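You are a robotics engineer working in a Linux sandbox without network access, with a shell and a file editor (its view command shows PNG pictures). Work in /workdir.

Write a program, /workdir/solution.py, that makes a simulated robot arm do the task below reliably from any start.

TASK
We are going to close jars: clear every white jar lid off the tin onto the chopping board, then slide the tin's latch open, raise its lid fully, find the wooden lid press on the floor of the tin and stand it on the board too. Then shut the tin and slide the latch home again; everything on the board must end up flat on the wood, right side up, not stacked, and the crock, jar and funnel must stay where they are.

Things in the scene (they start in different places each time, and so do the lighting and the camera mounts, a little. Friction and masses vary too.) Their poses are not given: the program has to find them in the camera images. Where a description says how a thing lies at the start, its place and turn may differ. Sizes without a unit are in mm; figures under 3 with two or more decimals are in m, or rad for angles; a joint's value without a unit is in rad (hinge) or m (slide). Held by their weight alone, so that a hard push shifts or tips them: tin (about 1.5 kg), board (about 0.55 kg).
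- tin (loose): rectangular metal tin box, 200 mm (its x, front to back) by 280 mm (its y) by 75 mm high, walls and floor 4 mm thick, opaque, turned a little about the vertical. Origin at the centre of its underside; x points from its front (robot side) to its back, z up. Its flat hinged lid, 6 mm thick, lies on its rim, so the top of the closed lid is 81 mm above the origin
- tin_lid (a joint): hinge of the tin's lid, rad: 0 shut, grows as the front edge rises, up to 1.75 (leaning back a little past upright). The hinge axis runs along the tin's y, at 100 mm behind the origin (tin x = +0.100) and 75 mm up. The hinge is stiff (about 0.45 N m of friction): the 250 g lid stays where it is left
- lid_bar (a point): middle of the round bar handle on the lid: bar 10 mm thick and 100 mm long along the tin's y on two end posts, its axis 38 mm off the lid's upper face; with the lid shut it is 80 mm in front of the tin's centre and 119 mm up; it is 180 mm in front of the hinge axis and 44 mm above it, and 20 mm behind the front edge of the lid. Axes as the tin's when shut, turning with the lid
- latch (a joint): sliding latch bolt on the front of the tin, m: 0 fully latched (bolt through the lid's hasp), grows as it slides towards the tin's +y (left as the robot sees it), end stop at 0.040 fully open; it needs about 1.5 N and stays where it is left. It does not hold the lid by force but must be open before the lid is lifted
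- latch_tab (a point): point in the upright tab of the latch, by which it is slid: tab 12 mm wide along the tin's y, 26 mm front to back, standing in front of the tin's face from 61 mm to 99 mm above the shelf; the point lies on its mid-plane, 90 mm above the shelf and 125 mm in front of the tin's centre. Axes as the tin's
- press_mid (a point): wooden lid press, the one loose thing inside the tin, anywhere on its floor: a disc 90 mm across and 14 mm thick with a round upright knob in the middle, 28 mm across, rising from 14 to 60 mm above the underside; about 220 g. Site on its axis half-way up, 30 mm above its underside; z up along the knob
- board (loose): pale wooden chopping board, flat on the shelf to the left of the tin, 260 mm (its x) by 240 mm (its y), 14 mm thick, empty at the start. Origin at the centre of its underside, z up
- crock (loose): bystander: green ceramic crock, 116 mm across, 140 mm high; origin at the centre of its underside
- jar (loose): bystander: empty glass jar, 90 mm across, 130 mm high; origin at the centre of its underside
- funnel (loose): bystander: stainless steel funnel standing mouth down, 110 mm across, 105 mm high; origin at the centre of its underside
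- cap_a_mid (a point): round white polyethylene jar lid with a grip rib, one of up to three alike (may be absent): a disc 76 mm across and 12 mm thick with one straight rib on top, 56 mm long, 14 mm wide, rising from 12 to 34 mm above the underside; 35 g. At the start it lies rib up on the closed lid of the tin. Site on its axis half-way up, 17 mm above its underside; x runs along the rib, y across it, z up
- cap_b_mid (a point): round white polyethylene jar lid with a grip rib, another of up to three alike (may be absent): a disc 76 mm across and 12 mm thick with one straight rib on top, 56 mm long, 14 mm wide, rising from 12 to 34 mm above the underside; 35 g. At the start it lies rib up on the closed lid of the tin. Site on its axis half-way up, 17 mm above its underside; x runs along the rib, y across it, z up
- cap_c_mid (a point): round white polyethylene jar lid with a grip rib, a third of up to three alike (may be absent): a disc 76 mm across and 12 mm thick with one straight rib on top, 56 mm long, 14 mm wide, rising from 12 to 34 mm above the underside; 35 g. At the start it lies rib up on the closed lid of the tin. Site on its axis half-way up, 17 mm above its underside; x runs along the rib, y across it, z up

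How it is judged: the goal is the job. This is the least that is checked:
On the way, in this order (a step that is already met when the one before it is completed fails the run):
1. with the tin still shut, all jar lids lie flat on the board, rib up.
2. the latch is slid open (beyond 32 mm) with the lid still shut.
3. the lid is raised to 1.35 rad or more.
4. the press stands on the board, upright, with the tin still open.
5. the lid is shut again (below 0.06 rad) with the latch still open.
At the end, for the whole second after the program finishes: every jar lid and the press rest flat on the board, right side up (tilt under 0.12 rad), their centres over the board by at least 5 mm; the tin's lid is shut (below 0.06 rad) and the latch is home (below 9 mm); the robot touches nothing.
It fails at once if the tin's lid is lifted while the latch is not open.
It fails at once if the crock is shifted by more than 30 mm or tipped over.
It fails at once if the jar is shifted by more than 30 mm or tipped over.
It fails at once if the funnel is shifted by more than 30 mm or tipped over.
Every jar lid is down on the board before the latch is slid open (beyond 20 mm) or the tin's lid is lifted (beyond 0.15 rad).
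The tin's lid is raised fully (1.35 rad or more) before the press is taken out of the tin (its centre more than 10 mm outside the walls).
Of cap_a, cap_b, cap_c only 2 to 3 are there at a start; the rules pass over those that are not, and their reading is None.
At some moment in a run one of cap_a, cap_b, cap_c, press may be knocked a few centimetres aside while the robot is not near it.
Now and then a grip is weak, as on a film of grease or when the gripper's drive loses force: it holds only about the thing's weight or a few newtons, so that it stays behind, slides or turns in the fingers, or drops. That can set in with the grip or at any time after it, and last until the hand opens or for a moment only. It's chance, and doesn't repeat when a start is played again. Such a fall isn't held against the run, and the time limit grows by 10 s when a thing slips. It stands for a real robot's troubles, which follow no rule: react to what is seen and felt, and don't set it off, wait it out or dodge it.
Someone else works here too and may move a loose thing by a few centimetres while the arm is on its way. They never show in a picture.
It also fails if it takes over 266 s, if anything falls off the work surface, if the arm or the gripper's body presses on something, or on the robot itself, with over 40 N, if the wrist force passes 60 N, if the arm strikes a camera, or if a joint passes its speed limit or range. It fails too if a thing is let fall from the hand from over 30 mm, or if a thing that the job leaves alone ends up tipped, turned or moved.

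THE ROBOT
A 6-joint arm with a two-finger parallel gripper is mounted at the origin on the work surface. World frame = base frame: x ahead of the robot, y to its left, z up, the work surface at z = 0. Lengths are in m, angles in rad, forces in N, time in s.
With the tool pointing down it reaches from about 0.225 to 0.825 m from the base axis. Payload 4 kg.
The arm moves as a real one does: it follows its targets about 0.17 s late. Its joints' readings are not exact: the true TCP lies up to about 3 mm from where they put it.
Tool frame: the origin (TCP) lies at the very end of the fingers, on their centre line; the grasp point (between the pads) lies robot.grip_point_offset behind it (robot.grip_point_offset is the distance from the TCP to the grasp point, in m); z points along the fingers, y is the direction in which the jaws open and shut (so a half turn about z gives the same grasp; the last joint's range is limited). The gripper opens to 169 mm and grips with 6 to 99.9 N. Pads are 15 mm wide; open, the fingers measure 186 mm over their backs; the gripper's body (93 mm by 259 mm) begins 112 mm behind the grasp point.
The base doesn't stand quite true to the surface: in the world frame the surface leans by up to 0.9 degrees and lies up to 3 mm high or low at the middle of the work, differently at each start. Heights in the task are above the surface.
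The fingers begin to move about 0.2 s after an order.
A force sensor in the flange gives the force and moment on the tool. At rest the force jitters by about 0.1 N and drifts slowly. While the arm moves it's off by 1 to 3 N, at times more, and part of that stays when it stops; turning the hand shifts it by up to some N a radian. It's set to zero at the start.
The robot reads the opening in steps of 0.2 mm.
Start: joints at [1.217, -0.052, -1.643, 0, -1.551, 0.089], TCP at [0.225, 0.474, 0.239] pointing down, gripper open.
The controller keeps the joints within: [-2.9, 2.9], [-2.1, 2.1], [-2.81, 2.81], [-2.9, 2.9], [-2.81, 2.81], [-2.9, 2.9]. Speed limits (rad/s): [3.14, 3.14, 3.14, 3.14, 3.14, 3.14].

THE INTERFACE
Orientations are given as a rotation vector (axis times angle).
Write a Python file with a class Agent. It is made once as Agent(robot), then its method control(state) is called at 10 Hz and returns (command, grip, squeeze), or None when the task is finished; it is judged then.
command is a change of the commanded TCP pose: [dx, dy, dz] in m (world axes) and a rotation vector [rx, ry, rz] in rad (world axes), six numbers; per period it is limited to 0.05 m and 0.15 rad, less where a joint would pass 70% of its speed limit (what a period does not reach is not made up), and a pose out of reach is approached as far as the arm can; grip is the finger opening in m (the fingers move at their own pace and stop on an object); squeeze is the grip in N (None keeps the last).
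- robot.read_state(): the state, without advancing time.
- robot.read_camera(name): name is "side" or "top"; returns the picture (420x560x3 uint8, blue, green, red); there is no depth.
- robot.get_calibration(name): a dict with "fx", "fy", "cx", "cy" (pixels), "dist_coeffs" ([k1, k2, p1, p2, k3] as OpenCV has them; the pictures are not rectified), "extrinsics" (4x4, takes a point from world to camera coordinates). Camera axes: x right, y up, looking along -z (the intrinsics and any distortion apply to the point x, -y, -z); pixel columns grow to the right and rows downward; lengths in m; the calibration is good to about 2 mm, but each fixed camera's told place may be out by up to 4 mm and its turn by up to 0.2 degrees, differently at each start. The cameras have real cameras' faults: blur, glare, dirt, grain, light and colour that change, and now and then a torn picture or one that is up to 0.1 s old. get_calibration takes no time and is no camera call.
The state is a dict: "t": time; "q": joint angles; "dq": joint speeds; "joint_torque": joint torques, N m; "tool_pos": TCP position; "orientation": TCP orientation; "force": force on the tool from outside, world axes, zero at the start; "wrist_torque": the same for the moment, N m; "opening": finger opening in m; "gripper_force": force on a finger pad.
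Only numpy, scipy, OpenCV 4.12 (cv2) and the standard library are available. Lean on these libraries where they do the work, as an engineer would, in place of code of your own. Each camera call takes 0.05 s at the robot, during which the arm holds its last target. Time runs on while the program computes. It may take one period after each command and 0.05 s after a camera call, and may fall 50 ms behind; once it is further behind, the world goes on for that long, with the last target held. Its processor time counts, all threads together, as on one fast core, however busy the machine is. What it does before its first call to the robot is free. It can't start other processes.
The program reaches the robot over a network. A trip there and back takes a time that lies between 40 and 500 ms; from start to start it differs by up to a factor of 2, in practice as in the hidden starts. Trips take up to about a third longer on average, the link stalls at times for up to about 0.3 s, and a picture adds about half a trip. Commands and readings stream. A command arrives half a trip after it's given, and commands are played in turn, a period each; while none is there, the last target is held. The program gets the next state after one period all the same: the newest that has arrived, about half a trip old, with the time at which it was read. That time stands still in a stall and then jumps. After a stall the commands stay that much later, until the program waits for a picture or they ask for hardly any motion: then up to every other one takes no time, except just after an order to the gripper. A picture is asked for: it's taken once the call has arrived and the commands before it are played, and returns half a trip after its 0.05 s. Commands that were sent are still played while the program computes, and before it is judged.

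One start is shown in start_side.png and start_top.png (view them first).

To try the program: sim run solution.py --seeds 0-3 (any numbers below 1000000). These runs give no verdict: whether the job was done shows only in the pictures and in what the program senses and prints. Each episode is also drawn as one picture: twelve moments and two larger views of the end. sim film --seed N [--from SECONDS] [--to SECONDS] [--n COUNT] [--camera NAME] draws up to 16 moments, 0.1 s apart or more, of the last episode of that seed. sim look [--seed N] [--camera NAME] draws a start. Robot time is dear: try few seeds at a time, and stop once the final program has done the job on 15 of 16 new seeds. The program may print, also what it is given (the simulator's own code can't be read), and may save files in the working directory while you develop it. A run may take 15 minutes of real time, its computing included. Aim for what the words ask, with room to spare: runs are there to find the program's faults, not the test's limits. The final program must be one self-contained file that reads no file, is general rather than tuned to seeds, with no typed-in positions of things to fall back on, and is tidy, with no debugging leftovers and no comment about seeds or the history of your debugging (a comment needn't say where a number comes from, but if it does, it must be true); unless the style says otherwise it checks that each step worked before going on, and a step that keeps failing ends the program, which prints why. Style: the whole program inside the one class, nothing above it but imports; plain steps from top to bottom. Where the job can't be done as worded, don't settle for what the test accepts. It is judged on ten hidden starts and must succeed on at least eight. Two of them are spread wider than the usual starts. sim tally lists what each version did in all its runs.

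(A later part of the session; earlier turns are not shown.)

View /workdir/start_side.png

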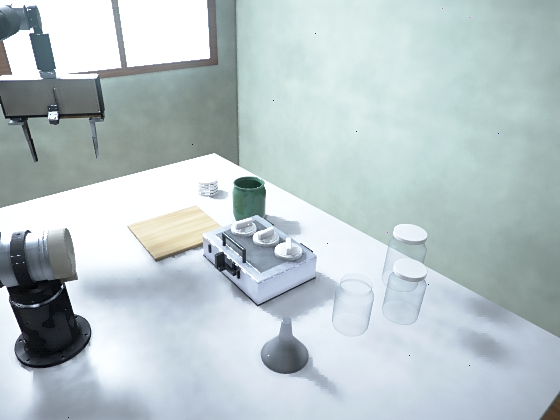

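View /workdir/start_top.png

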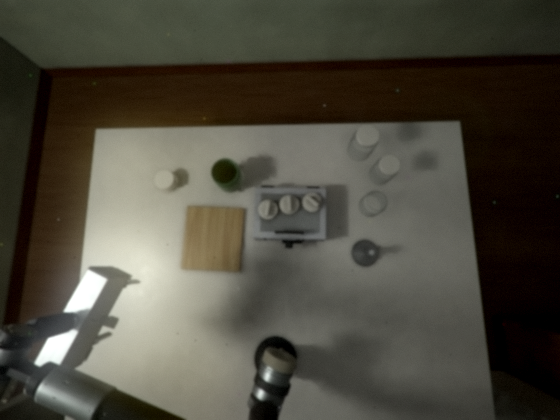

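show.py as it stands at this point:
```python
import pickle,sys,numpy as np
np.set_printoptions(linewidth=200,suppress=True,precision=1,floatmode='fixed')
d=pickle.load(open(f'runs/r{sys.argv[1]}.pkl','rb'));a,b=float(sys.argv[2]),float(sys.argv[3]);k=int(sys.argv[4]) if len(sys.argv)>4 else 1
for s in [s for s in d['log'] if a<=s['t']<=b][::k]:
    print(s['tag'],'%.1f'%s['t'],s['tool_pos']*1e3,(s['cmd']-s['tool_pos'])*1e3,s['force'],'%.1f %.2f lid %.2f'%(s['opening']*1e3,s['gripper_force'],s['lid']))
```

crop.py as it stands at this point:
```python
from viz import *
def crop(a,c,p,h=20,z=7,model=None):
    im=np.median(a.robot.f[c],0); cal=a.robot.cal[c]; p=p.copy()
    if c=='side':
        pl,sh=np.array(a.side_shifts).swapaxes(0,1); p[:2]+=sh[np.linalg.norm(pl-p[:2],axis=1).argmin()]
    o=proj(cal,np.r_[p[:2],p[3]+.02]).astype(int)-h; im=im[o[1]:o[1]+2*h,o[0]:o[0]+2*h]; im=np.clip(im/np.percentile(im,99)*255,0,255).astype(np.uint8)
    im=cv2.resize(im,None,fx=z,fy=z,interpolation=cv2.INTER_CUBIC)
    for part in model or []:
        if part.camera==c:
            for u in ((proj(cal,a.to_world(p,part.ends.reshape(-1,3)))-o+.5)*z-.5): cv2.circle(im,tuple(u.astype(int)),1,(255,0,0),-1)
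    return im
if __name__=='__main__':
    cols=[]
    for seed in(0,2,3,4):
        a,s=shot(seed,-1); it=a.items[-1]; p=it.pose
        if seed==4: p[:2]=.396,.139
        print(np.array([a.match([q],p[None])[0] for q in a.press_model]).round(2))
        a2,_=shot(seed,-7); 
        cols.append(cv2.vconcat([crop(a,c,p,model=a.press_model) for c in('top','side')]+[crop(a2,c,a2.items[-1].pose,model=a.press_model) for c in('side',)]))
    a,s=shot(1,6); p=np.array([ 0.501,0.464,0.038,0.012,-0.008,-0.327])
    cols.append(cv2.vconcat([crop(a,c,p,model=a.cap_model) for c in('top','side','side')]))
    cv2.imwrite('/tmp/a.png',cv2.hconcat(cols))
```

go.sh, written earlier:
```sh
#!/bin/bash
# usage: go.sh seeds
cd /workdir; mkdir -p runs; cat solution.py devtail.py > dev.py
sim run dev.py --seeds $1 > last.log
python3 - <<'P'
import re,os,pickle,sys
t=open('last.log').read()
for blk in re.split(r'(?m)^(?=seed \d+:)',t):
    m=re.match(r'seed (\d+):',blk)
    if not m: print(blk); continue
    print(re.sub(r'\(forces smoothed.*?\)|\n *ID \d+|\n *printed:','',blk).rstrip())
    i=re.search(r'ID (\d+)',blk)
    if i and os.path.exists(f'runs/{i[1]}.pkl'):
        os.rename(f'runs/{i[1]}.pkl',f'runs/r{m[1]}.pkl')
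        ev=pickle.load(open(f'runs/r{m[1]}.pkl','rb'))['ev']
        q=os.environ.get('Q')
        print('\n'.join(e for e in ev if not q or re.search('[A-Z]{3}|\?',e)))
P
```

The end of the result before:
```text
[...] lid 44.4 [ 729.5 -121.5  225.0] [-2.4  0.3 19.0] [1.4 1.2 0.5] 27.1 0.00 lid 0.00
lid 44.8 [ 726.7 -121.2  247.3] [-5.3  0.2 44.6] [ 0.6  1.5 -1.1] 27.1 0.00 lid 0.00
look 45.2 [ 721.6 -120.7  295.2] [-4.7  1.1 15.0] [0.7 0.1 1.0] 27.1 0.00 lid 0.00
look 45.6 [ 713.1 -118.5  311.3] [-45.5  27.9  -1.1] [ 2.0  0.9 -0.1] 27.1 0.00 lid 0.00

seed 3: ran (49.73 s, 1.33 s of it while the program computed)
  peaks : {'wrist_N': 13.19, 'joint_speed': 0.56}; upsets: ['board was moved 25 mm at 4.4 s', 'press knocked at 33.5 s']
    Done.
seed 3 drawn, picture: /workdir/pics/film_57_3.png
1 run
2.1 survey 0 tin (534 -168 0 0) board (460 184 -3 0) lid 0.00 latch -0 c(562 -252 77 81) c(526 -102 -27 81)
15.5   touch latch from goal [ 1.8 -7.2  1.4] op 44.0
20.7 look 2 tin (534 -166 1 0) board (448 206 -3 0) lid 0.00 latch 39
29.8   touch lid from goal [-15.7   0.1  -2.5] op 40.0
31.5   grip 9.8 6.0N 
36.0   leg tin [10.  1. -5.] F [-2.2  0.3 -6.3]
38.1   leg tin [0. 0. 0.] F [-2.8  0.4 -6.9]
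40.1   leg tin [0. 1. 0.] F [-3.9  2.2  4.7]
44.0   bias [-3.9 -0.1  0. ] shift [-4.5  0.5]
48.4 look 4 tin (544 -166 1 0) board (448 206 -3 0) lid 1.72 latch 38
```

```bash
cd /workdir; cat > sumr.py <<'E'
import pickle,sys,re,numpy as np
for s in sys.argv[1:]:
    d=pickle.load(open(f'runs/r{s}.pkl','rb')); sh=[x['after'] for x in d['shots']]
    a,b=sh[0],sh[-1]
    print(s,'tin moved',((b['tin']-a['tin'])[:3]*1e3).round(),'max lid %.2f'%max(x['lid'] for x in sh),'latch',sorted({round(x['latch']*1e3) for x in sh}),'n',len(b['items']),[re.findall(r'\[.*?\]',e)[0] for e in d['ev'] if 'bias' in e][-1:],[re.findall(r'grip (\S+)',e)[0] for e in d['ev'] if 'grip' in e])
E
Q=1 ./go.sh 39-46; python3 sumr.py $(seq 39 46)
```

```text

seed 39: ran (174.2 s, 5.49 s of it while the program computed)
  peaks : {'wrist_N': 13.4, 'joint_speed': 0.54}
    Done.

seed 40: ran (179.47 s, 6.25 s of it while the program computed)
  peaks : {'wrist_N': 13.07, 'joint_speed': 0.54}; upsets: ['cap_c knocked at 15.6 s']
    Done.
54.1 DISTURBED 8
seed 41: ran (158.96 s, 5.3 s of it while the program computed)
  peaks : {'wrist_N': 13.67, 'joint_speed': 0.45}; upsets: ['board was moved 15 mm at 7.9 s']
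    Done.
13.8 DISTURBED 2
seed 42: ran (178.33 s, 5.96 s of it while the program computed)
  peaks : {'wrist_N': 13.59, 'joint_speed': 0.54}; upsets: ['cap_b knocked at 27.5 s']
    Done.
34.6 DISTURBED 5
seed 43: ran (197.8 s, 6.59 s of it while the program computed)
  peaks : {'wrist_N': 42.02, 'joint_speed': 0.57}; upsets: ['cap_c knocked at 41.5 s']
    Done.
123.8 DISTURBED 15
seed 44: ran (204.67 s, 6.85 s of it while the program computed)
  peaks : {'wrist_N': 14.2, 'joint_speed': 0.47}; upsets: ['press knocked at 34.8 s']
    Done.
123.3 PICK FAILED
134.1 PICK FAILED
seed 45: ran (271.75 s, 12.03 s of it while the program computed)
  peaks : {'wrist_N': 16.01, 'joint_speed': 0.53}; upsets: ['cap_a knocked at 40.4 s']
    Stopped: a press could not be put on the board.
54.3 DISTURBED 8
124.0 DISTURBED 17
136.7 look 20 tin (575 -152 4 0) board (500 200 1 0) lid 1.74 latch 39 c(443 240 -4 14)? c(475 130 -1 14) c(538 201 -1 14) p(412 163 0 14)
184.8 DISTURBED 25
208.8 DISTURBED 29
232.5 DISTURBED 33
256.3 DISTURBED 37
seed 46: ran (283.52 s, 13.01 s of it while the program computed)
  peaks : {'wrist_N': 18.68, 'joint_speed': 0.47}; upsets: ['cap_c knocked at 54.2 s']
    Done.
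seed 39 drawn, picture: /workdir/pics/film_65_39.png
seed 40 drawn, picture: /workdir/pics/film_65_40.png
seed 41 drawn, picture: /workdir/pics/film_65_41.png
seed 42 drawn, picture: /workdir/pics/film_65_42.png
seed 43 drawn, picture: /workdir/pics/film_65_43.png
seed 44 drawn, picture: /workdir/pics/film_65_44.png
seed 45 drawn, picture: /workdir/pics/film_65_45.png
seed 46 drawn, picture: /workdir/pics/film_65_46.png
8 run
10.8   LOST put
128.9 PICK FAILED
139.1 PICK FAILED
149.5 PICK FAILED
159.8 PICK FAILED
173.1   LOST put
184.4 PICK FAILED
200.9 DISTURBED 29
39 tin moved [-2.  1. 10.] max lid 1.73 latch [0, 2, 40, 41] n 4 ['[-2.1  0.1  0. ]'] ['14.0', '14.2', '13.8', '9.8', '27.3', '9.8']
40 tin moved [ 6. -2.  5.] max lid 1.72 latch [-2, 0, 37, 38] n 4 ['[ 3.  -0.3  0. ]'] ['13.8', '13.8', '14.0', '9.1', '27.3', '9.8']
41 tin moved [-4. -2.  5.] max lid 1.73 latch [-4, -2, -1, 35, 36, 39, 40] n 3 ['[-0.4 -0.   0. ]'] ['14.0', '14.0', '9.8', '27.3', '9.8']
42 tin moved [-4.  1. -5.] max lid 1.73 latch [-1, 2, 3, 4, 39, 40, 41] n 3 ['[-3.1 -0.1  0. ]'] ['13.8', '13.8', '14.2', '9.5', '27.3', '9.8']
43 tin moved [-83.  -4.  -5.] max lid 1.75 latch [0, 2, 39, 40, 41, 42] n 4 ['[-0.9 -0.1  0. ]'] ['13.8', '14.0', '14.0', '9.3', '27.3', '8.9', '9.3']
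44 tin moved [-1. -3. 10.] max lid 1.73 latch [1, 3, 38, 40] n 4 ['[-4.1 -0.5  0. ]'] ['13.8', '14.2', '13.8', '9.8', '27.3', '9.8']
45 tin moved [-2.  1. -5.] max lid 1.74 latch [-1, 0, 38, 39, 40] n 4 ['[-6.8 -0.5  0. ]'] ['13.8', '13.8', '14.0', '9.5', '27.3', '27.5', '27.5', '27.3', '27.3', '27.3', '27.5']
46 tin moved [ 2. -2. 30.] max lid 1.73 latch [-1, 0, 1, 29, 34, 38, 39, 40, 41] n 4 ['[-5.1 -0.1  0. ]'] ['14.0', '13.8', '13.8', '14.0', '9.8', '27.8', '27.3', '9.8']
```

```bash
cd /workdir; cat > ev.py <<'E'
import pickle,sys
d=pickle.load(open(f'runs/r{sys.argv[1]}.pkl','rb'));a,b=(float(x) for x in (sys.argv[2:] or (0,999)))
print('==',sys.argv[1]);print('\n'.join(e for e in d['ev'] if a<=float(e.split()[0])<=b))
E
python3 ev.py 43 110 200; python3 ev.py 44 108 165; python3 ev.py 45 20 200; python3 ev.py 46
```

```text
== 43
111.5 look 13 tin (607 -172 5 0) board (517 181 -2 0) lid 1.75 latch 42 c(503 225 -1 14) c(570 130 -9 14) c(580 231 13 14)
119.7   grip 27.3 35.0N 
123.8 DISTURBED 15
128.1 look 16 tin (607 -171 5 0) board (517 181 -2 0) lid 1.75 latch 40 c(503 225 -1 14) c(570 131 -4 14) c(580 231 10 14) p(602 -182 0 4)
132.8   touch look from goal [ 0.2 -0.6 15.4] op 27.3
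138.1 look 18 tin (607 -171 5 0) board (517 182 -2 0) lid 1.75 latch 40 c(502 225 0 14) c(570 130 -4 14) c(580 231 13 14) p(451 129 0 14)
147.3   grip 8.9 6.0N 
154.2   bias [-0.9 -0.1  0. ] shift [7.  0.5]
158.8 look 20 tin (511 -176 4 0) board (517 180 -2 0) lid 0.94 latch 41 c(502 225 0 14) c(569 130 -9 14) c(580 231 11 14) p(451 129 0 14)
167.3   grip 9.3 6.0N 
173.6   touch lid from goal [ 4.8  0.1 21.6] op 8.9
175.5   bias [-0.9 -0.1  0. ] shift [7.  0.5]
180.3 look 22 tin (511 -175 4 0) board (517 181 -2 0) lid 0.00 latch 40 c(502 225 0 14) c(569 131 -6 14) c(580 231 14 14) p(451 129 0 14)
191.0   touch latch from goal [-1.1 10.3 -0.3] op 44.0
196.4 look 24 tin (511 -176 4 0) board (517 181 -2 0) lid 0.00 latch -0 c(502 225 0 14) c(569 131 -3 14) c(580 231 10 14) p(451 129 0 14)
== 44
112.8   bias [-4.1 -0.5  0. ] shift [-4.5  3. ]
117.7 look 13 tin (559 -28 7 0) board (487 342 -1 0) lid 1.73 latch 40 c(436 394 -4 14) c(542 289 -4 14) c(547 394 -3 14)
123.3   touch pick from goal [-7.1 -1.  26.3] op 53.9
123.3 PICK FAILED
128.6 look 15 tin (559 -28 7 0) board (486 341 -1 0) lid 1.73 latch 40 c(435 394 -4 14) c(542 289 -3 14) c(548 394 -4 14) p(576 45 0 4)
134.1   touch pick from goal [-7.3 -0.7 24.7] op 53.9
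134.1 PICK FAILED
139.5 look 17 tin (559 -28 7 0) board (486 341 -1 0) lid 1.73 latch 40 c(435 394 -4 14) c(542 289 0 14) c(548 394 -4 14) p(577 46 0 4)
147.2   grip 27.3 34.9N 
155.7   touch put from goal [-0.3  0.3  8.4] op 27.3
161.6 look 20 tin (559 -28 7 0) board (487 343 -1 0) lid 1.73 latch 40 c(434 394 -4 14) c(542 288 -1 14) c(547 394 -4 14) p(426 275 0 14)
== 45
23.0 look 3 tin (577 -153 4 0) board (500 201 1 0) lid 0.01 latch -1 c(614 -147 -74 81) c(618 -235 -75 81) c(556 252 0 14)
29.7   grip 13.8 20.0N 
38.2   touch put from goal [-0.5 -0.3  7.4] op 14.0
43.5 look 6 tin (577 -153 4 0) board (500 200 1 0) lid 0.00 latch -1 c(443 240 -3 14) c(618 -234 -74 81) c(538 200 1 14)
50.4   grip 14.0 4.2N 
54.3 DISTURBED 8
58.4 look 9 tin (577 -153 4 0) board (500 200 1 0) lid 0.00 latch -0 c(443 240 -4 14) c(618 -234 -74 81) c(538 200 1 14)
62.2   touch look from goal [-0.4  0.2 24.7] op 13.8
67.3 look 11 tin (577 -153 4 0) board (500 200 1 0) lid 0.00 latch -1 c(443 240 -1 14) c(475 130 -2 14) c(538 200 1 14)
79.0   touch latch from goal [-0.1 -5.7 -0.5] op 44.0
84.5 look 13 tin (577 -152 4 0) board (500 200 1 0) lid 0.01 latch 38 c(443 240 -1 14) c(475 130 -2 14) c(538 200 -1 14)
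93.0   touch lid from goal [-18.7  -0.7  -2.8] op 40.0
94.7   grip 9.5 6.0N 
99.2   leg tin [ -0.   1. -10.] F [-3.9  1.4 -3. ]
100.5   leg tin [1. 0. 0.] F [-3.1  0.7 -6.4]
103.6   leg tin [1. 1. 0.] F [-3.7  1.9  7.9]
107.4   bias [-6.8 -0.5  0. ] shift [-7.5 10.5]
111.9 look 15 tin (578 -150 3 0) board (500 200 1 0) lid 1.72 latch 38 c(443 240 -3 14) c(475 130 -2 14) c(538 200 1 14)
119.9   grip 27.3 35.0N 
124.0 DISTURBED 17
127.9 look 18 tin (575 -152 4 0) board (500 200 1 0) lid 1.74 latch 39 c(443 240 -4 14) c(475 130 -2 14) c(538 200 1 14) p(568 -124 0 4)
131.4   touch look from goal [ 0.2 -0.6 24.7] op 27.3
136.7 look 20 tin (575 -152 4 0) board (500 200 1 0) lid 1.74 latch 39 c(443 240 -4 14)? c(475 130 -1 14) c(538 201 -1 14) p(412 163 0 14)
144.7   grip 27.5 34.8N 
150.4   touch put from goal [-0.7 -0.3 15.8] op 27.5
155.5 look 22 tin (575 -152 4 0) board (500 200 1 0) lid 1.74 latch 39 c(441 240 1 14) c(478 126 7 14) c(538 200 1 14) p(420 165 0 14)
162.4   touch pick from goal [-1.6 -0.7  0.4] op 75.9
163.5   grip 27.5 34.7N 
168.6   touch put from goal [-1.1 -0.7 18.3] op 27.5
173.9 look 24 tin (575 -152 4 0) board (500 200 1 0) lid 1.74 latch 39 c(445 241 0 14) c(480 126 11 14) c(538 200 2 14) p(421 162 0 14)
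180.8   touch pick from goal [-1.2 -0.4  0.3] op 75.9
181.9   grip 27.3 35.0N 
184.8 DISTURBED 25
188.7 look 26 tin (575 -152 4 0) board (500 200 1 0) lid 1.74 latch 39 c(444 241 -3 14) c(480 124 16 14) c(538 200 3 14) p(421 162 0 14)
192.5   touch look from goal [-0.3 -0.8 19.3] op 27.3
197.7 look 28 tin (575 -152 4 0) board (500 200 1 0) lid 1.74 latch 39 c(446 242 0 14) c(481 123 15 14) c(538 200 3 14) p(422 162 0 14)
== 46
2.0 survey 0 tin (570 20 1 0) board (499 360 3 0) lid 0.00 latch -0 c(552 12 -56 81) c(612 -66 -28 81) c(588 110 39 81)
10.2   grip 14.0 4.8N 
10.8   LOST put
16.1 look 2 tin (571 20 1 0) board (499 360 3 0) lid 0.00 latch -0 c(554 12 -59 81) c(612 -64 -35 81) c(589 107 24 81)
22.4   grip 13.8 20.0N 
30.4   touch put from goal [-0.1 -0.6  8.1] op 13.8
36.9 look 5 tin (571 20 1 0) board (499 361 3 0) lid 0.00 latch 1 c(555 13 -61 81) c(612 -65 -28 81) c(556 412 6 14)
43.2   grip 13.8 19.9N 
51.8   touch put from goal [-0.4 -0.1  7.5] op 13.8
57.8 look 8 tin (571 20 1 0) board (499 361 3 0) lid 0.00 latch -0 c(486 393 1 14) c(613 -64 -30 81) c(561 413 7 14)
64.5   grip 14.0 19.7N 
73.0   touch put from goal [-0.5 -0.9  7.4] op 14.0
79.1 look 11 tin (571 20 2 0) board (499 361 3 0) lid 0.00 latch -0 c(487 394 4 14) c(556 310 6 14) c(561 409 9 14)
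90.5   touch latch from goal [-0.5 -5.1 -0.7] op 44.0
95.7 look 13 tin (571 20 1 0) board (499 361 3 0) lid 0.00 latch 39 c(487 394 4 14) c(556 311 7 14) c(561 414 6 14)
104.7   touch lid from goal [-16.9  -0.4  -2.8] op 40.0
106.4   grip 9.8 6.0N 
110.9   leg tin [-5. -3. 10.] F [-2.6  0.7 -5.4]
112.5   leg tin [ 5. -1.  0.] F [-3.  -0.2 -3.1]
115.1   leg tin [ 4.  2. 10.] F [-3.2 -2.4  5.2]
119.2   bias [-5.1 -0.1  0. ] shift [-2. 10.]
123.6 look 15 tin (575 18 3 0) board (499 361 3 0) lid 1.73 latch 40 c(486 393 0 14) c(556 310 6 14) c(561 413 5 14)
128.9   touch pick from goal [-7.9 -0.5 27.4] op 53.9
128.9 PICK FAILED
133.9 look 17 tin (576 18 3 0) board (499 361 3 0) lid 1.73 latch 40 c(486 393 6 14) c(556 310 6 14) c(560 409 4 14) p(568 46 0 4)
139.1   touch pick from goal [-7.7 -0.3 27.5] op 53.9
139.1 PICK FAILED
144.2 look 19 tin (575 18 3 0) board (499 361 3 0) lid 1.73 latch 40 c(486 394 7 14) c(556 310 6 14) c(562 414 6 14) p(568 46 0 4)
149.5   touch pick from goal [-6.9 -0.3 27.1] op 53.9
149.5 PICK FAILED
154.5 look 21 tin (575 18 3 0) board (499 361 3 0) lid 1.73 latch 41 c(487 393 4 14) c(556 310 6 14) c(561 413 7 14) p(568 45 0 4)
159.8   touch pick from goal [-7.  -0.2 27.1] op 53.9
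159.8 PICK FAILED
164.9 look 23 tin (575 18 3 0) board (499 361 3 0) lid 1.73 latch 40 c(487 393 4 14) c(556 310 6 14) c(561 413 7 14) p(578 56 0 4)
172.4   grip 27.8 11.0N 
173.1   LOST put
178.7 look 25 tin (575 18 3 0) board (499 361 3 0) lid 1.73 latch 40 c(487 393 5 14) c(556 310 6 14) c(561 409 9 14) p(570 38 0 4)
184.4   touch pick from goal [-7.  -0.3 27.1] op 53.9
184.4 PICK FAILED
189.3 look 27 tin (575 18 3 0) board (499 361 3 0) lid 1.73 latch 41 c(487 393 5 14) c(555 310 4 14) c(561 409 9 14) p(571 42 0 4)
196.8   grip 27.3 35.0N 
200.9 DISTURBED 29
205.3 look 30 tin (575 18 3 0) board (499 361 3 0) lid 1.73 latch 40 c(486 394 7 14) c(556 310 5 14) c(561 413 8 14) p(571 42 0 4)
210.9   touch look from goal [-0.1 -1.7  9.8] op 27.3
217.2 look 32 tin (575 18 3 0) board (500 358 3 0) lid 1.73 latch 40 c(486 394 1 14) c(555 310 3 14) c(562 414 6 14) p(445 291 0 14)
226.3   grip 9.8 6.0N 
236.4   touch lid from goal [ 3.2 -0.6 15.4] op 8.9
238.3   bias [-5.1 -0.1  0. ] shift [-2. 10.]
243.4 look 34 tin (572 18 2 0) board (500 358 3 0) lid 0.00 latch 38 c(486 394 8 14) c(556 310 4 14) c(562 414 8 14) p(439 276 0 14)
249.9   touch latch from goal [-2.4 53.4 -1.5] op 44.0
254.9 look 36 tin (572 18 2 0) board (499 359 3 0) lid 0.00 latch 34 c(486 394 6 14) c(556 310 4 14) c(562 414 6 14) p(439 277 0 14)
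261.6   touch latch from goal [-2.4 49.7 -1.2] op 44.0
266.9 look 38 tin (572 18 2 0) board (499 359 3 0) lid 0.00 latch 29 c(486 394 1 14) c(556 310 4 14) c(561 414 7 14) p(439 276 0 14)
276.5   touch latch from goal [-1.1 14.4 -0.4] op 44.0
282.1 look 40 tin (573 18 3 0) board (499 359 3 0) lid 0.00 latch -1 c(486 394 1 14) c(556 310 4 14) c(561 413 8 14) p(439 276 0 14)
```

```bash
cd /workdir; python3 viz.py 46:17 46:16 45:20; python3 show.py 43 147 153.5 3;  python3 show.py 46 248.5 250.5 1
```

View /tmp/a.png

```text
lid 147.0 [ 781.9 -157.2  223.9] [1.3 0.4 0.5] [-1.4  0.5  1.0] 15.1 0.00 lid 1.75
lid 147.3 [ 781.9 -157.2  223.8] [1.1 0.3 0.7] [-2.4  0.5  0.7] 8.9 6.00 lid 1.75
lid 147.6 [ 781.9 -157.2  223.8] [-2.4  0.1  2.3] [-1.3  0.7  2.2] 8.9 5.99 lid 1.75
lid 147.9 [ 781.6 -157.1  223.8] [-9.7 -0.6  5.2] [2.9 0.2 2.0] 8.9 6.02 lid 1.75
lid 148.2 [ 773.1 -155.5  225.1] [-12.4  -3.2   7.6] [ 1.2  1.2 -4.0] 8.9 6.00 lid 1.75
lid 148.5 [ 761.5 -158.3  229.9] [-15.3  -1.6   6.6] [ 0.4  0.9 -6.0] 8.9 6.15 lid 1.75
lid 148.8 [ 748.3 -160.1  235.1] [-19.6  -1.2   4.2] [ 1.2  1.9 -5.4] 8.9 6.35 lid 1.75
lid 149.1 [ 731.9 -161.4  238.3] [-23.0  -1.4   2.1] [ 1.0  0.4 -5.7] 8.9 6.54 lid 1.75
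lid 149.4 [ 714.1 -163.0  240.0] [-26.8  -1.6  -0.7] [ 2.1  0.4 -5.9] 9.1 6.54 lid 1.75
lid 149.7 [ 690.4 -164.4  238.9] [-25.5  -2.0  -3.7] [ 0.4  0.4 -6.2] 9.1 6.53 lid 1.75
lid 150.0 [ 671.7 -166.7  237.8] [-29.2  -1.5  -9.5] [3.1 0.5 1.5] 9.1 6.17 lid 1.75
lid 150.3 [ 650.2 -168.8  236.2] [-29.2  -1.1 -17.6] [ 2.2  0.6 11.5] 8.9 6.00 lid 1.75
lid 150.6 [ 628.3 -170.8  227.1] [-27.1  -0.7 -20.8] [ 0.1  0.7 10.7] 8.9 6.00 lid 1.75
lid 150.9 [ 606.5 -172.5  215.0] [-22.8  -0.3 -22.8] [-0.5  1.4 11.6] 8.9 6.00 lid 1.75
lid 151.2 [ 586.9 -174.4  200.8] [-17.9   0.4 -23.7] [-2.7  0.7 11.5] 8.9 6.00 lid 1.75
lid 151.5 [ 573.3 -176.1  189.4] [-12.5   1.4 -22.6] [-6.1  2.6 27.3] 8.7 24.34 lid 1.75
lid 151.8 [ 569.2 -176.6  186.8] [ -8.4   1.9 -20.0] [-7.2  5.0 39.5] 8.4 41.16 lid 1.75
lid 152.1 [ 568.8 -176.6  186.5] [ -8.0   1.9 -19.7] [-8.0  4.9 41.2] 8.2 43.25 lid 1.75
lid 152.4 [ 568.8 -176.6  186.5] [ -8.0   1.9 -19.7] [-7.9  4.9 41.3] 8.2 43.30 lid 1.75
lid 152.7 [ 568.8 -176.6  186.5] [ -8.0   1.9 -19.6] [-7.9  5.2 41.3] 8.2 43.31 lid 1.75
lid 153.0 [ 574.0 -176.2  186.2] [-13.3   1.5 -19.4] [ 4.7  4.6 33.4] 25.1 57.83 lid 1.75
lid 153.3 [ 574.0 -176.2  186.2] [-14.3   1.4 -10.6] [ 4.7  4.6 33.4] 25.1 57.86 lid 1.75
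latch 248.5 [438.6  51.3  83.1] [0.5 0.6 0.9] [1.6 0.6 0.1] 44.0 0.00 lid 0.00
latch 248.6 [438.7  51.4  83.0] [0.5 0.6 1.0] [1.7 0.5 0.1] 44.0 0.00 lid 0.00
latch 248.7 [438.7  51.4  83.0] [0.5 0.6 1.0] [1.5 0.7 0.0] 44.0 0.00 lid 0.00
latch 248.8 [438.6  51.4  83.0] [ 0.6 -1.0  1.0] [ 1.6  0.6 -0.2] 44.0 0.00 lid 0.00
latch 248.9 [438.6  51.4  82.9] [ 0.7 -2.6  1.1] [1.4 0.5 0.3] 44.0 0.00 lid 0.00
latch 249.0 [438.6  51.3  82.9] [ 0.7 -4.2  1.1] [1.8 0.6 0.1] 44.0 0.00 lid 0.00
latch 249.1 [438.6  50.5  82.9] [ 0.7 -5.0  1.1] [ 1.0  1.0 -0.0] 44.0 0.00 lid 0.00
latch 249.2 [438.7  49.2  82.7] [ 0.8 -5.3  1.3] [2.2 0.4 0.3] 44.0 0.00 lid 0.00
latch 249.3 [438.7  47.8  82.6] [ 0.8 -5.5  1.4] [2.0 0.7 0.1] 44.0 0.00 lid 0.00
latch 249.4 [438.7  46.1  82.5] [ 0.8 -5.4  1.5] [1.9 0.1 0.3] 44.0 0.00 lid 0.00
latch 249.5 [438.7  44.5  82.3] [ 0.9 -5.4  1.7] [1.8 0.7 0.1] 44.0 0.00 lid 0.00
latch 249.6 [438.8  42.9  82.3] [ 0.9 -5.4  1.7] [ 1.0  0.9 -0.1] 44.0 0.00 lid 0.00
latch 249.7 [438.9  41.5  82.5] [ 0.8 -5.6  1.5] [ 1.6  2.2 -0.3] 44.0 0.61 lid 0.00
latch 249.8 [439.0  41.3  82.5] [0.5 0.0 1.5] [ 1.2  4.4 -0.0] 44.0 0.03 lid 0.00
latch 249.9 [439.1  39.3  82.6] [0.4 3.3 1.4] [ 2.0  1.6 -1.2] 44.0 0.61 lid 0.00
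latch 250.0 [439.1  37.6  82.7] [0.3 7.9 1.3] [ 1.2  1.3 -1.0] 44.0 0.59 lid 0.00
latch 250.1 [439.1  37.7  82.8] [ 0.2 11.7  1.2] [1.3 0.6 0.1] 44.0 0.00 lid 0.00
latch 250.2 [438.8  38.8  82.8] [ 0.3 14.4  1.2] [1.4 0.2 0.0] 44.0 0.00 lid 0.00
latch 250.3 [438.5  41.5  82.8] [ 0.5 14.7  1.2] [ 1.4  0.3 -0.2] 44.0 0.00 lid 0.00
latch 250.4 [438.1  45.1  82.8] [ 0.8 12.3  1.2] [ 1.3 -0.1  0.9] 44.0 0.00 lid 0.00
look 250.5 [437.7  49.0  82.7] [1.3 8.4 4.6] [ 1.7  0.8 -0.2] 44.0 0.00 lid 0.00
```

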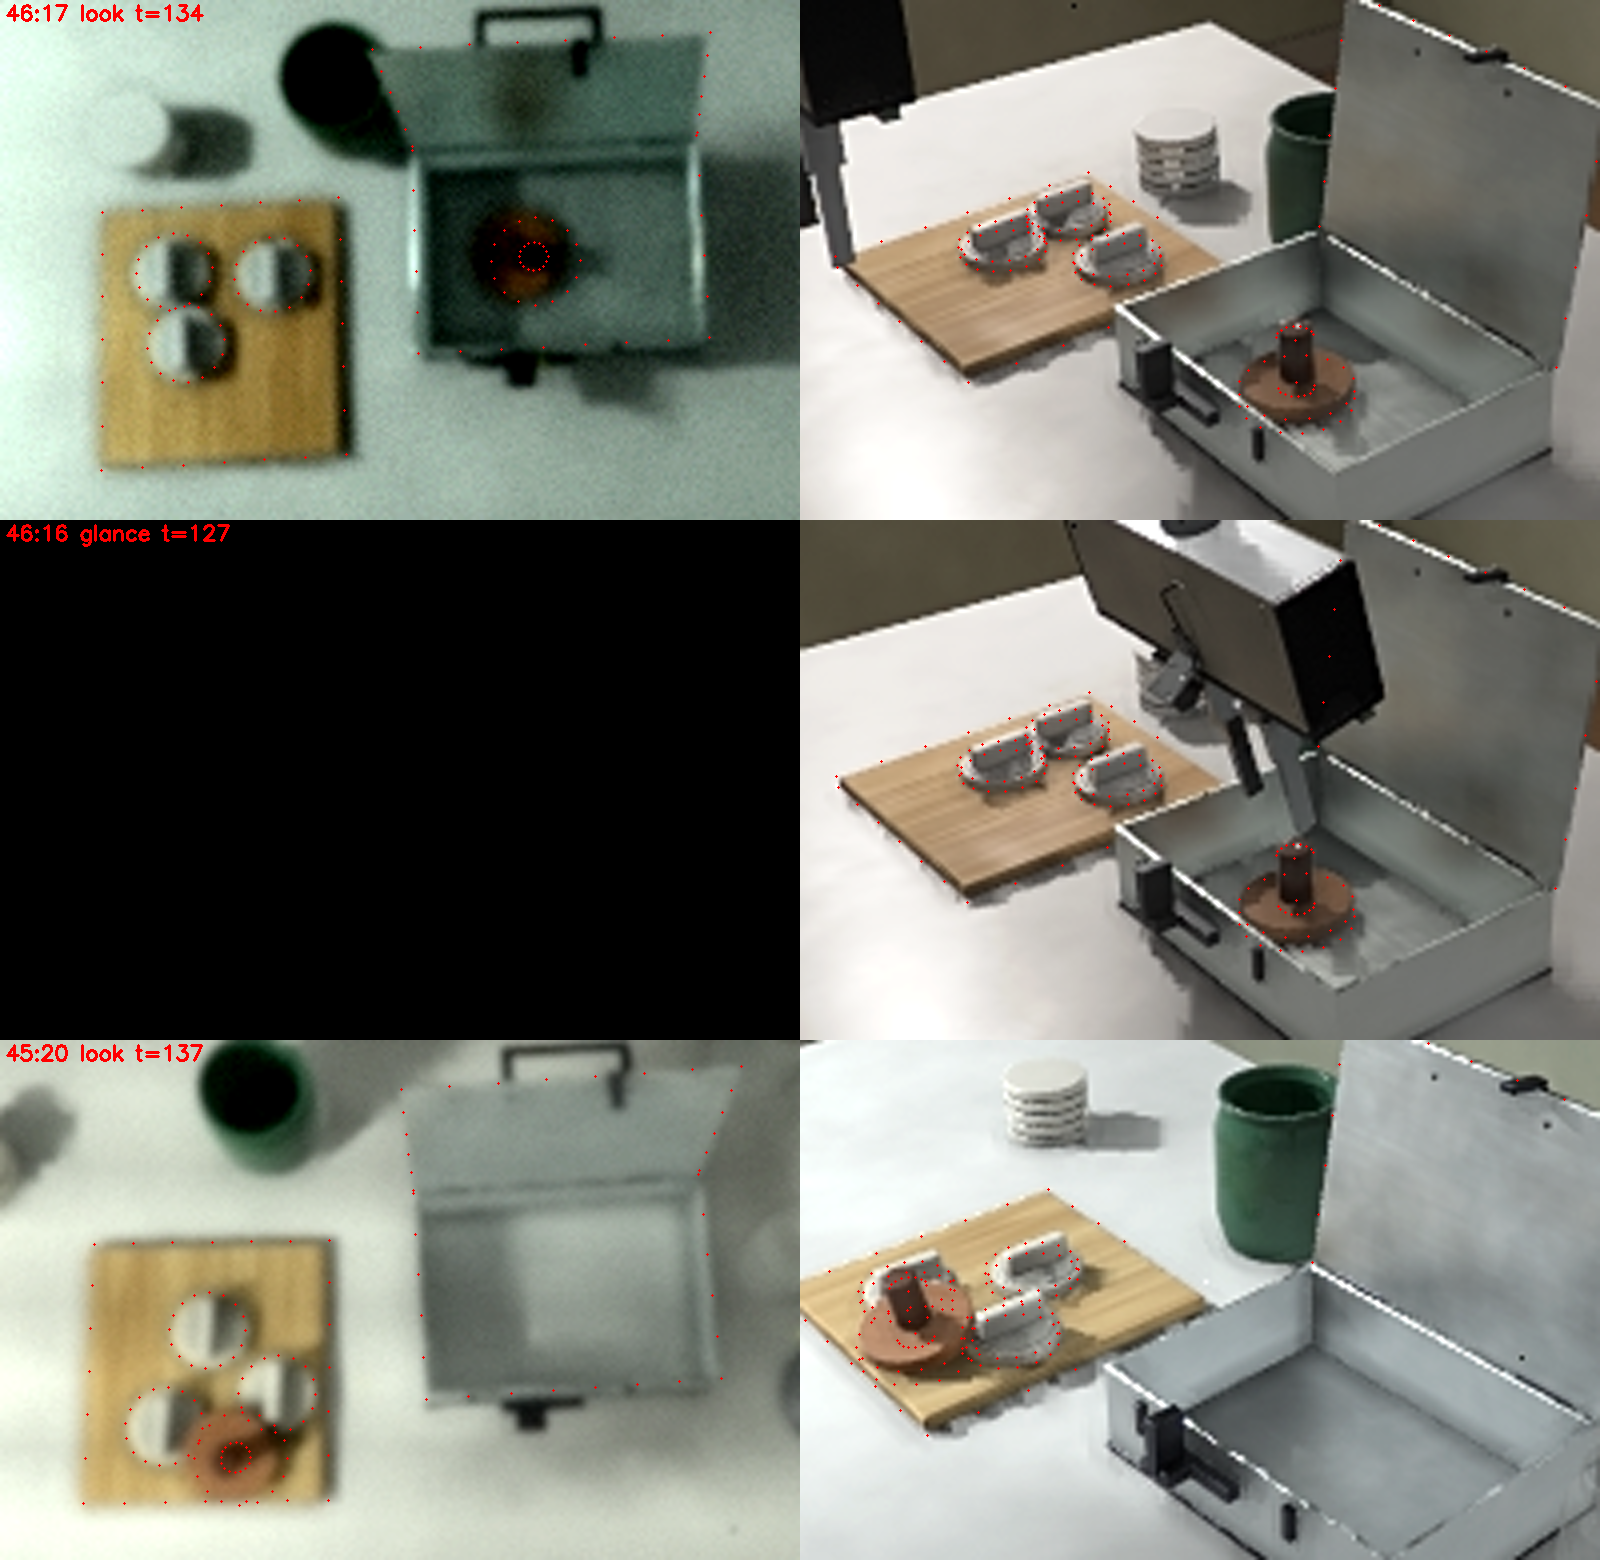

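```bash
cd /workdir; cat > t8.py <<'E'
from crop import *
tiles=[]
for seed in [0,2,4,32,33,35,38,39,40,41,42,43,44,45,46]:
    d=pickle.load(open(f'runs/r{seed}.pkl','rb'))
    k=[k for k,s in enumerate(d['shots']) if s['kind']=='look' and s['after']['lid']>1.55][0]
    a,s=shot(seed,k,d=d); it=solution.SimpleNamespace(**a.PRESS); M=a.press_model; pl=a.places_at_tin()
    w=a.best_items(it,pl,[M[0]]); p=w[0][0]; o=[]
    for name,m in dict(all=M,dark=M[1:2],side=M[3:],ws=[M[0]]*3+M[3:]).items():
        q,sc=a.search(m,p,.02,0); o.append('%s %s %.2f'%(name,((q-p)[:2]*1e3).round(),sc))
    b=a.best_items(it,pl,[M[0]]*3+M[3:])
    print(seed,(a.to_local(a.tin,p)*1e3).round(),'warm %.2f %.2f'%(w[0][1],w[1][1]),*o,'2nd %.2f'%b[1][1])
    tiles.append(cv2.vconcat([crop(a,c,b[0][0],h=20,z=5,model=[M[0]]+M[3:]) for c in('top','side')]))
tiles.append(tiles[0]*0)
cv2.imwrite('/tmp/a.png',cv2.vconcat([cv2.hconcat(tiles[:8]),cv2.hconcat(tiles[8:])]))
E
python3 t8.py
```

View /tmp/a.png

```text
0 [ 2. 73.] warm 0.35 0.10 all [ 4. -3.] 0.50 dark [-4. -1.] 0.38 side [ 5. -3.] 0.68 ws [ 4. -3.] 0.55 2nd 0.30
2 [-47.  61.] warm 0.77 0.10 all [-6. -8.] 0.40 dark [8. 2.] 0.59 side [3. 1.] 0.37 ws [3. 1.] 0.51 2nd 0.17
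4 [32. 11.] warm 0.76 0.18 all [ -1. -10.] 0.57 dark [ -4. -17.] 0.58 side [ -1. -10.] 0.56 ws [ 0. -8.] 0.61 2nd 0.27
32 [-9.  6.] warm 0.80 0.11 all [ 1. -1.] 0.68 dark [-1. -2.] 0.82 side [2. 1.] 0.66 ws [2. 1.] 0.71 2nd 0.27
33 [-31.   3.] warm 0.80 0.15 all [ 3. -4.] 0.58 dark [ 0. -3.] 0.74 side [ 3. -4.] 0.52 ws [ 3. -4.] 0.61 2nd 0.19
35 [29. 70.] warm 0.79 0.14 all [-3. -6.] 0.58 dark [-16.   3.] 0.52 side [-3. -7.] 0.61 ws [-3. -5.] 0.66 2nd 0.21
38 [-4. -2.] warm 0.81 0.15 all [-3. -5.] 0.59 dark [-7. -7.] 0.58 side [ 0. -3.] 0.64 ws [ 0. -2.] 0.70 2nd 0.17
39 [43. 33.] warm 0.67 0.06 all [-3. -6.] 0.58 dark [-2. -7.] 0.55 side [-4. -6.] 0.60 ws [-3. -6.] 0.61 2nd 0.22
40 [ 7. 40.] warm 0.75 0.08 all [ 2. -4.] 0.62 dark [-1. -9.] 0.67 side [ 3. -3.] 0.61 ws [ 2. -3.] 0.66 2nd 0.27
41 [-14.  22.] warm 0.70 0.06 all [-3. -6.] 0.54 dark [-0. -3.] 0.79 side [-3. -6.] 0.51 ws [-3. -6.] 0.56 2nd 0.23
42 [-32.  -5.] warm 0.80 0.05 all [ 0. -4.] 0.59 dark [-4. -3.] 0.72 side [ 1. -3.] 0.55 ws [ 1. -3.] 0.64 2nd 0.17
43 [-7. -6.] warm 0.79 0.14 all [ 1. -3.] 0.64 dark [ 0. -3.] 0.78 side [ 1. -3.] 0.60 ws [ 1. -3.] 0.67 2nd 0.23
44 [32. 80.] warm 0.69 0.13 all [ -5. -12.] 0.47 dark [-6. 22.] 0.47 side [-12. -21.] 0.56 ws [-3. -8.] 0.54 2nd 0.22
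45 [-14.  30.] warm 0.77 0.13 all [ 5. -3.] 0.59 dark [-6.  7.] 0.54 side [ 5. -3.] 0.62 ws [ 5. -3.] 0.66 2nd 0.16
46 [ 2. 35.] warm 0.53 0.21 all [-6. -5.] 0.47 dark [-4.  8.] 0.55 side [-8. -9.] 0.56 ws [-5. -5.] 0.52 2nd 0.23
```

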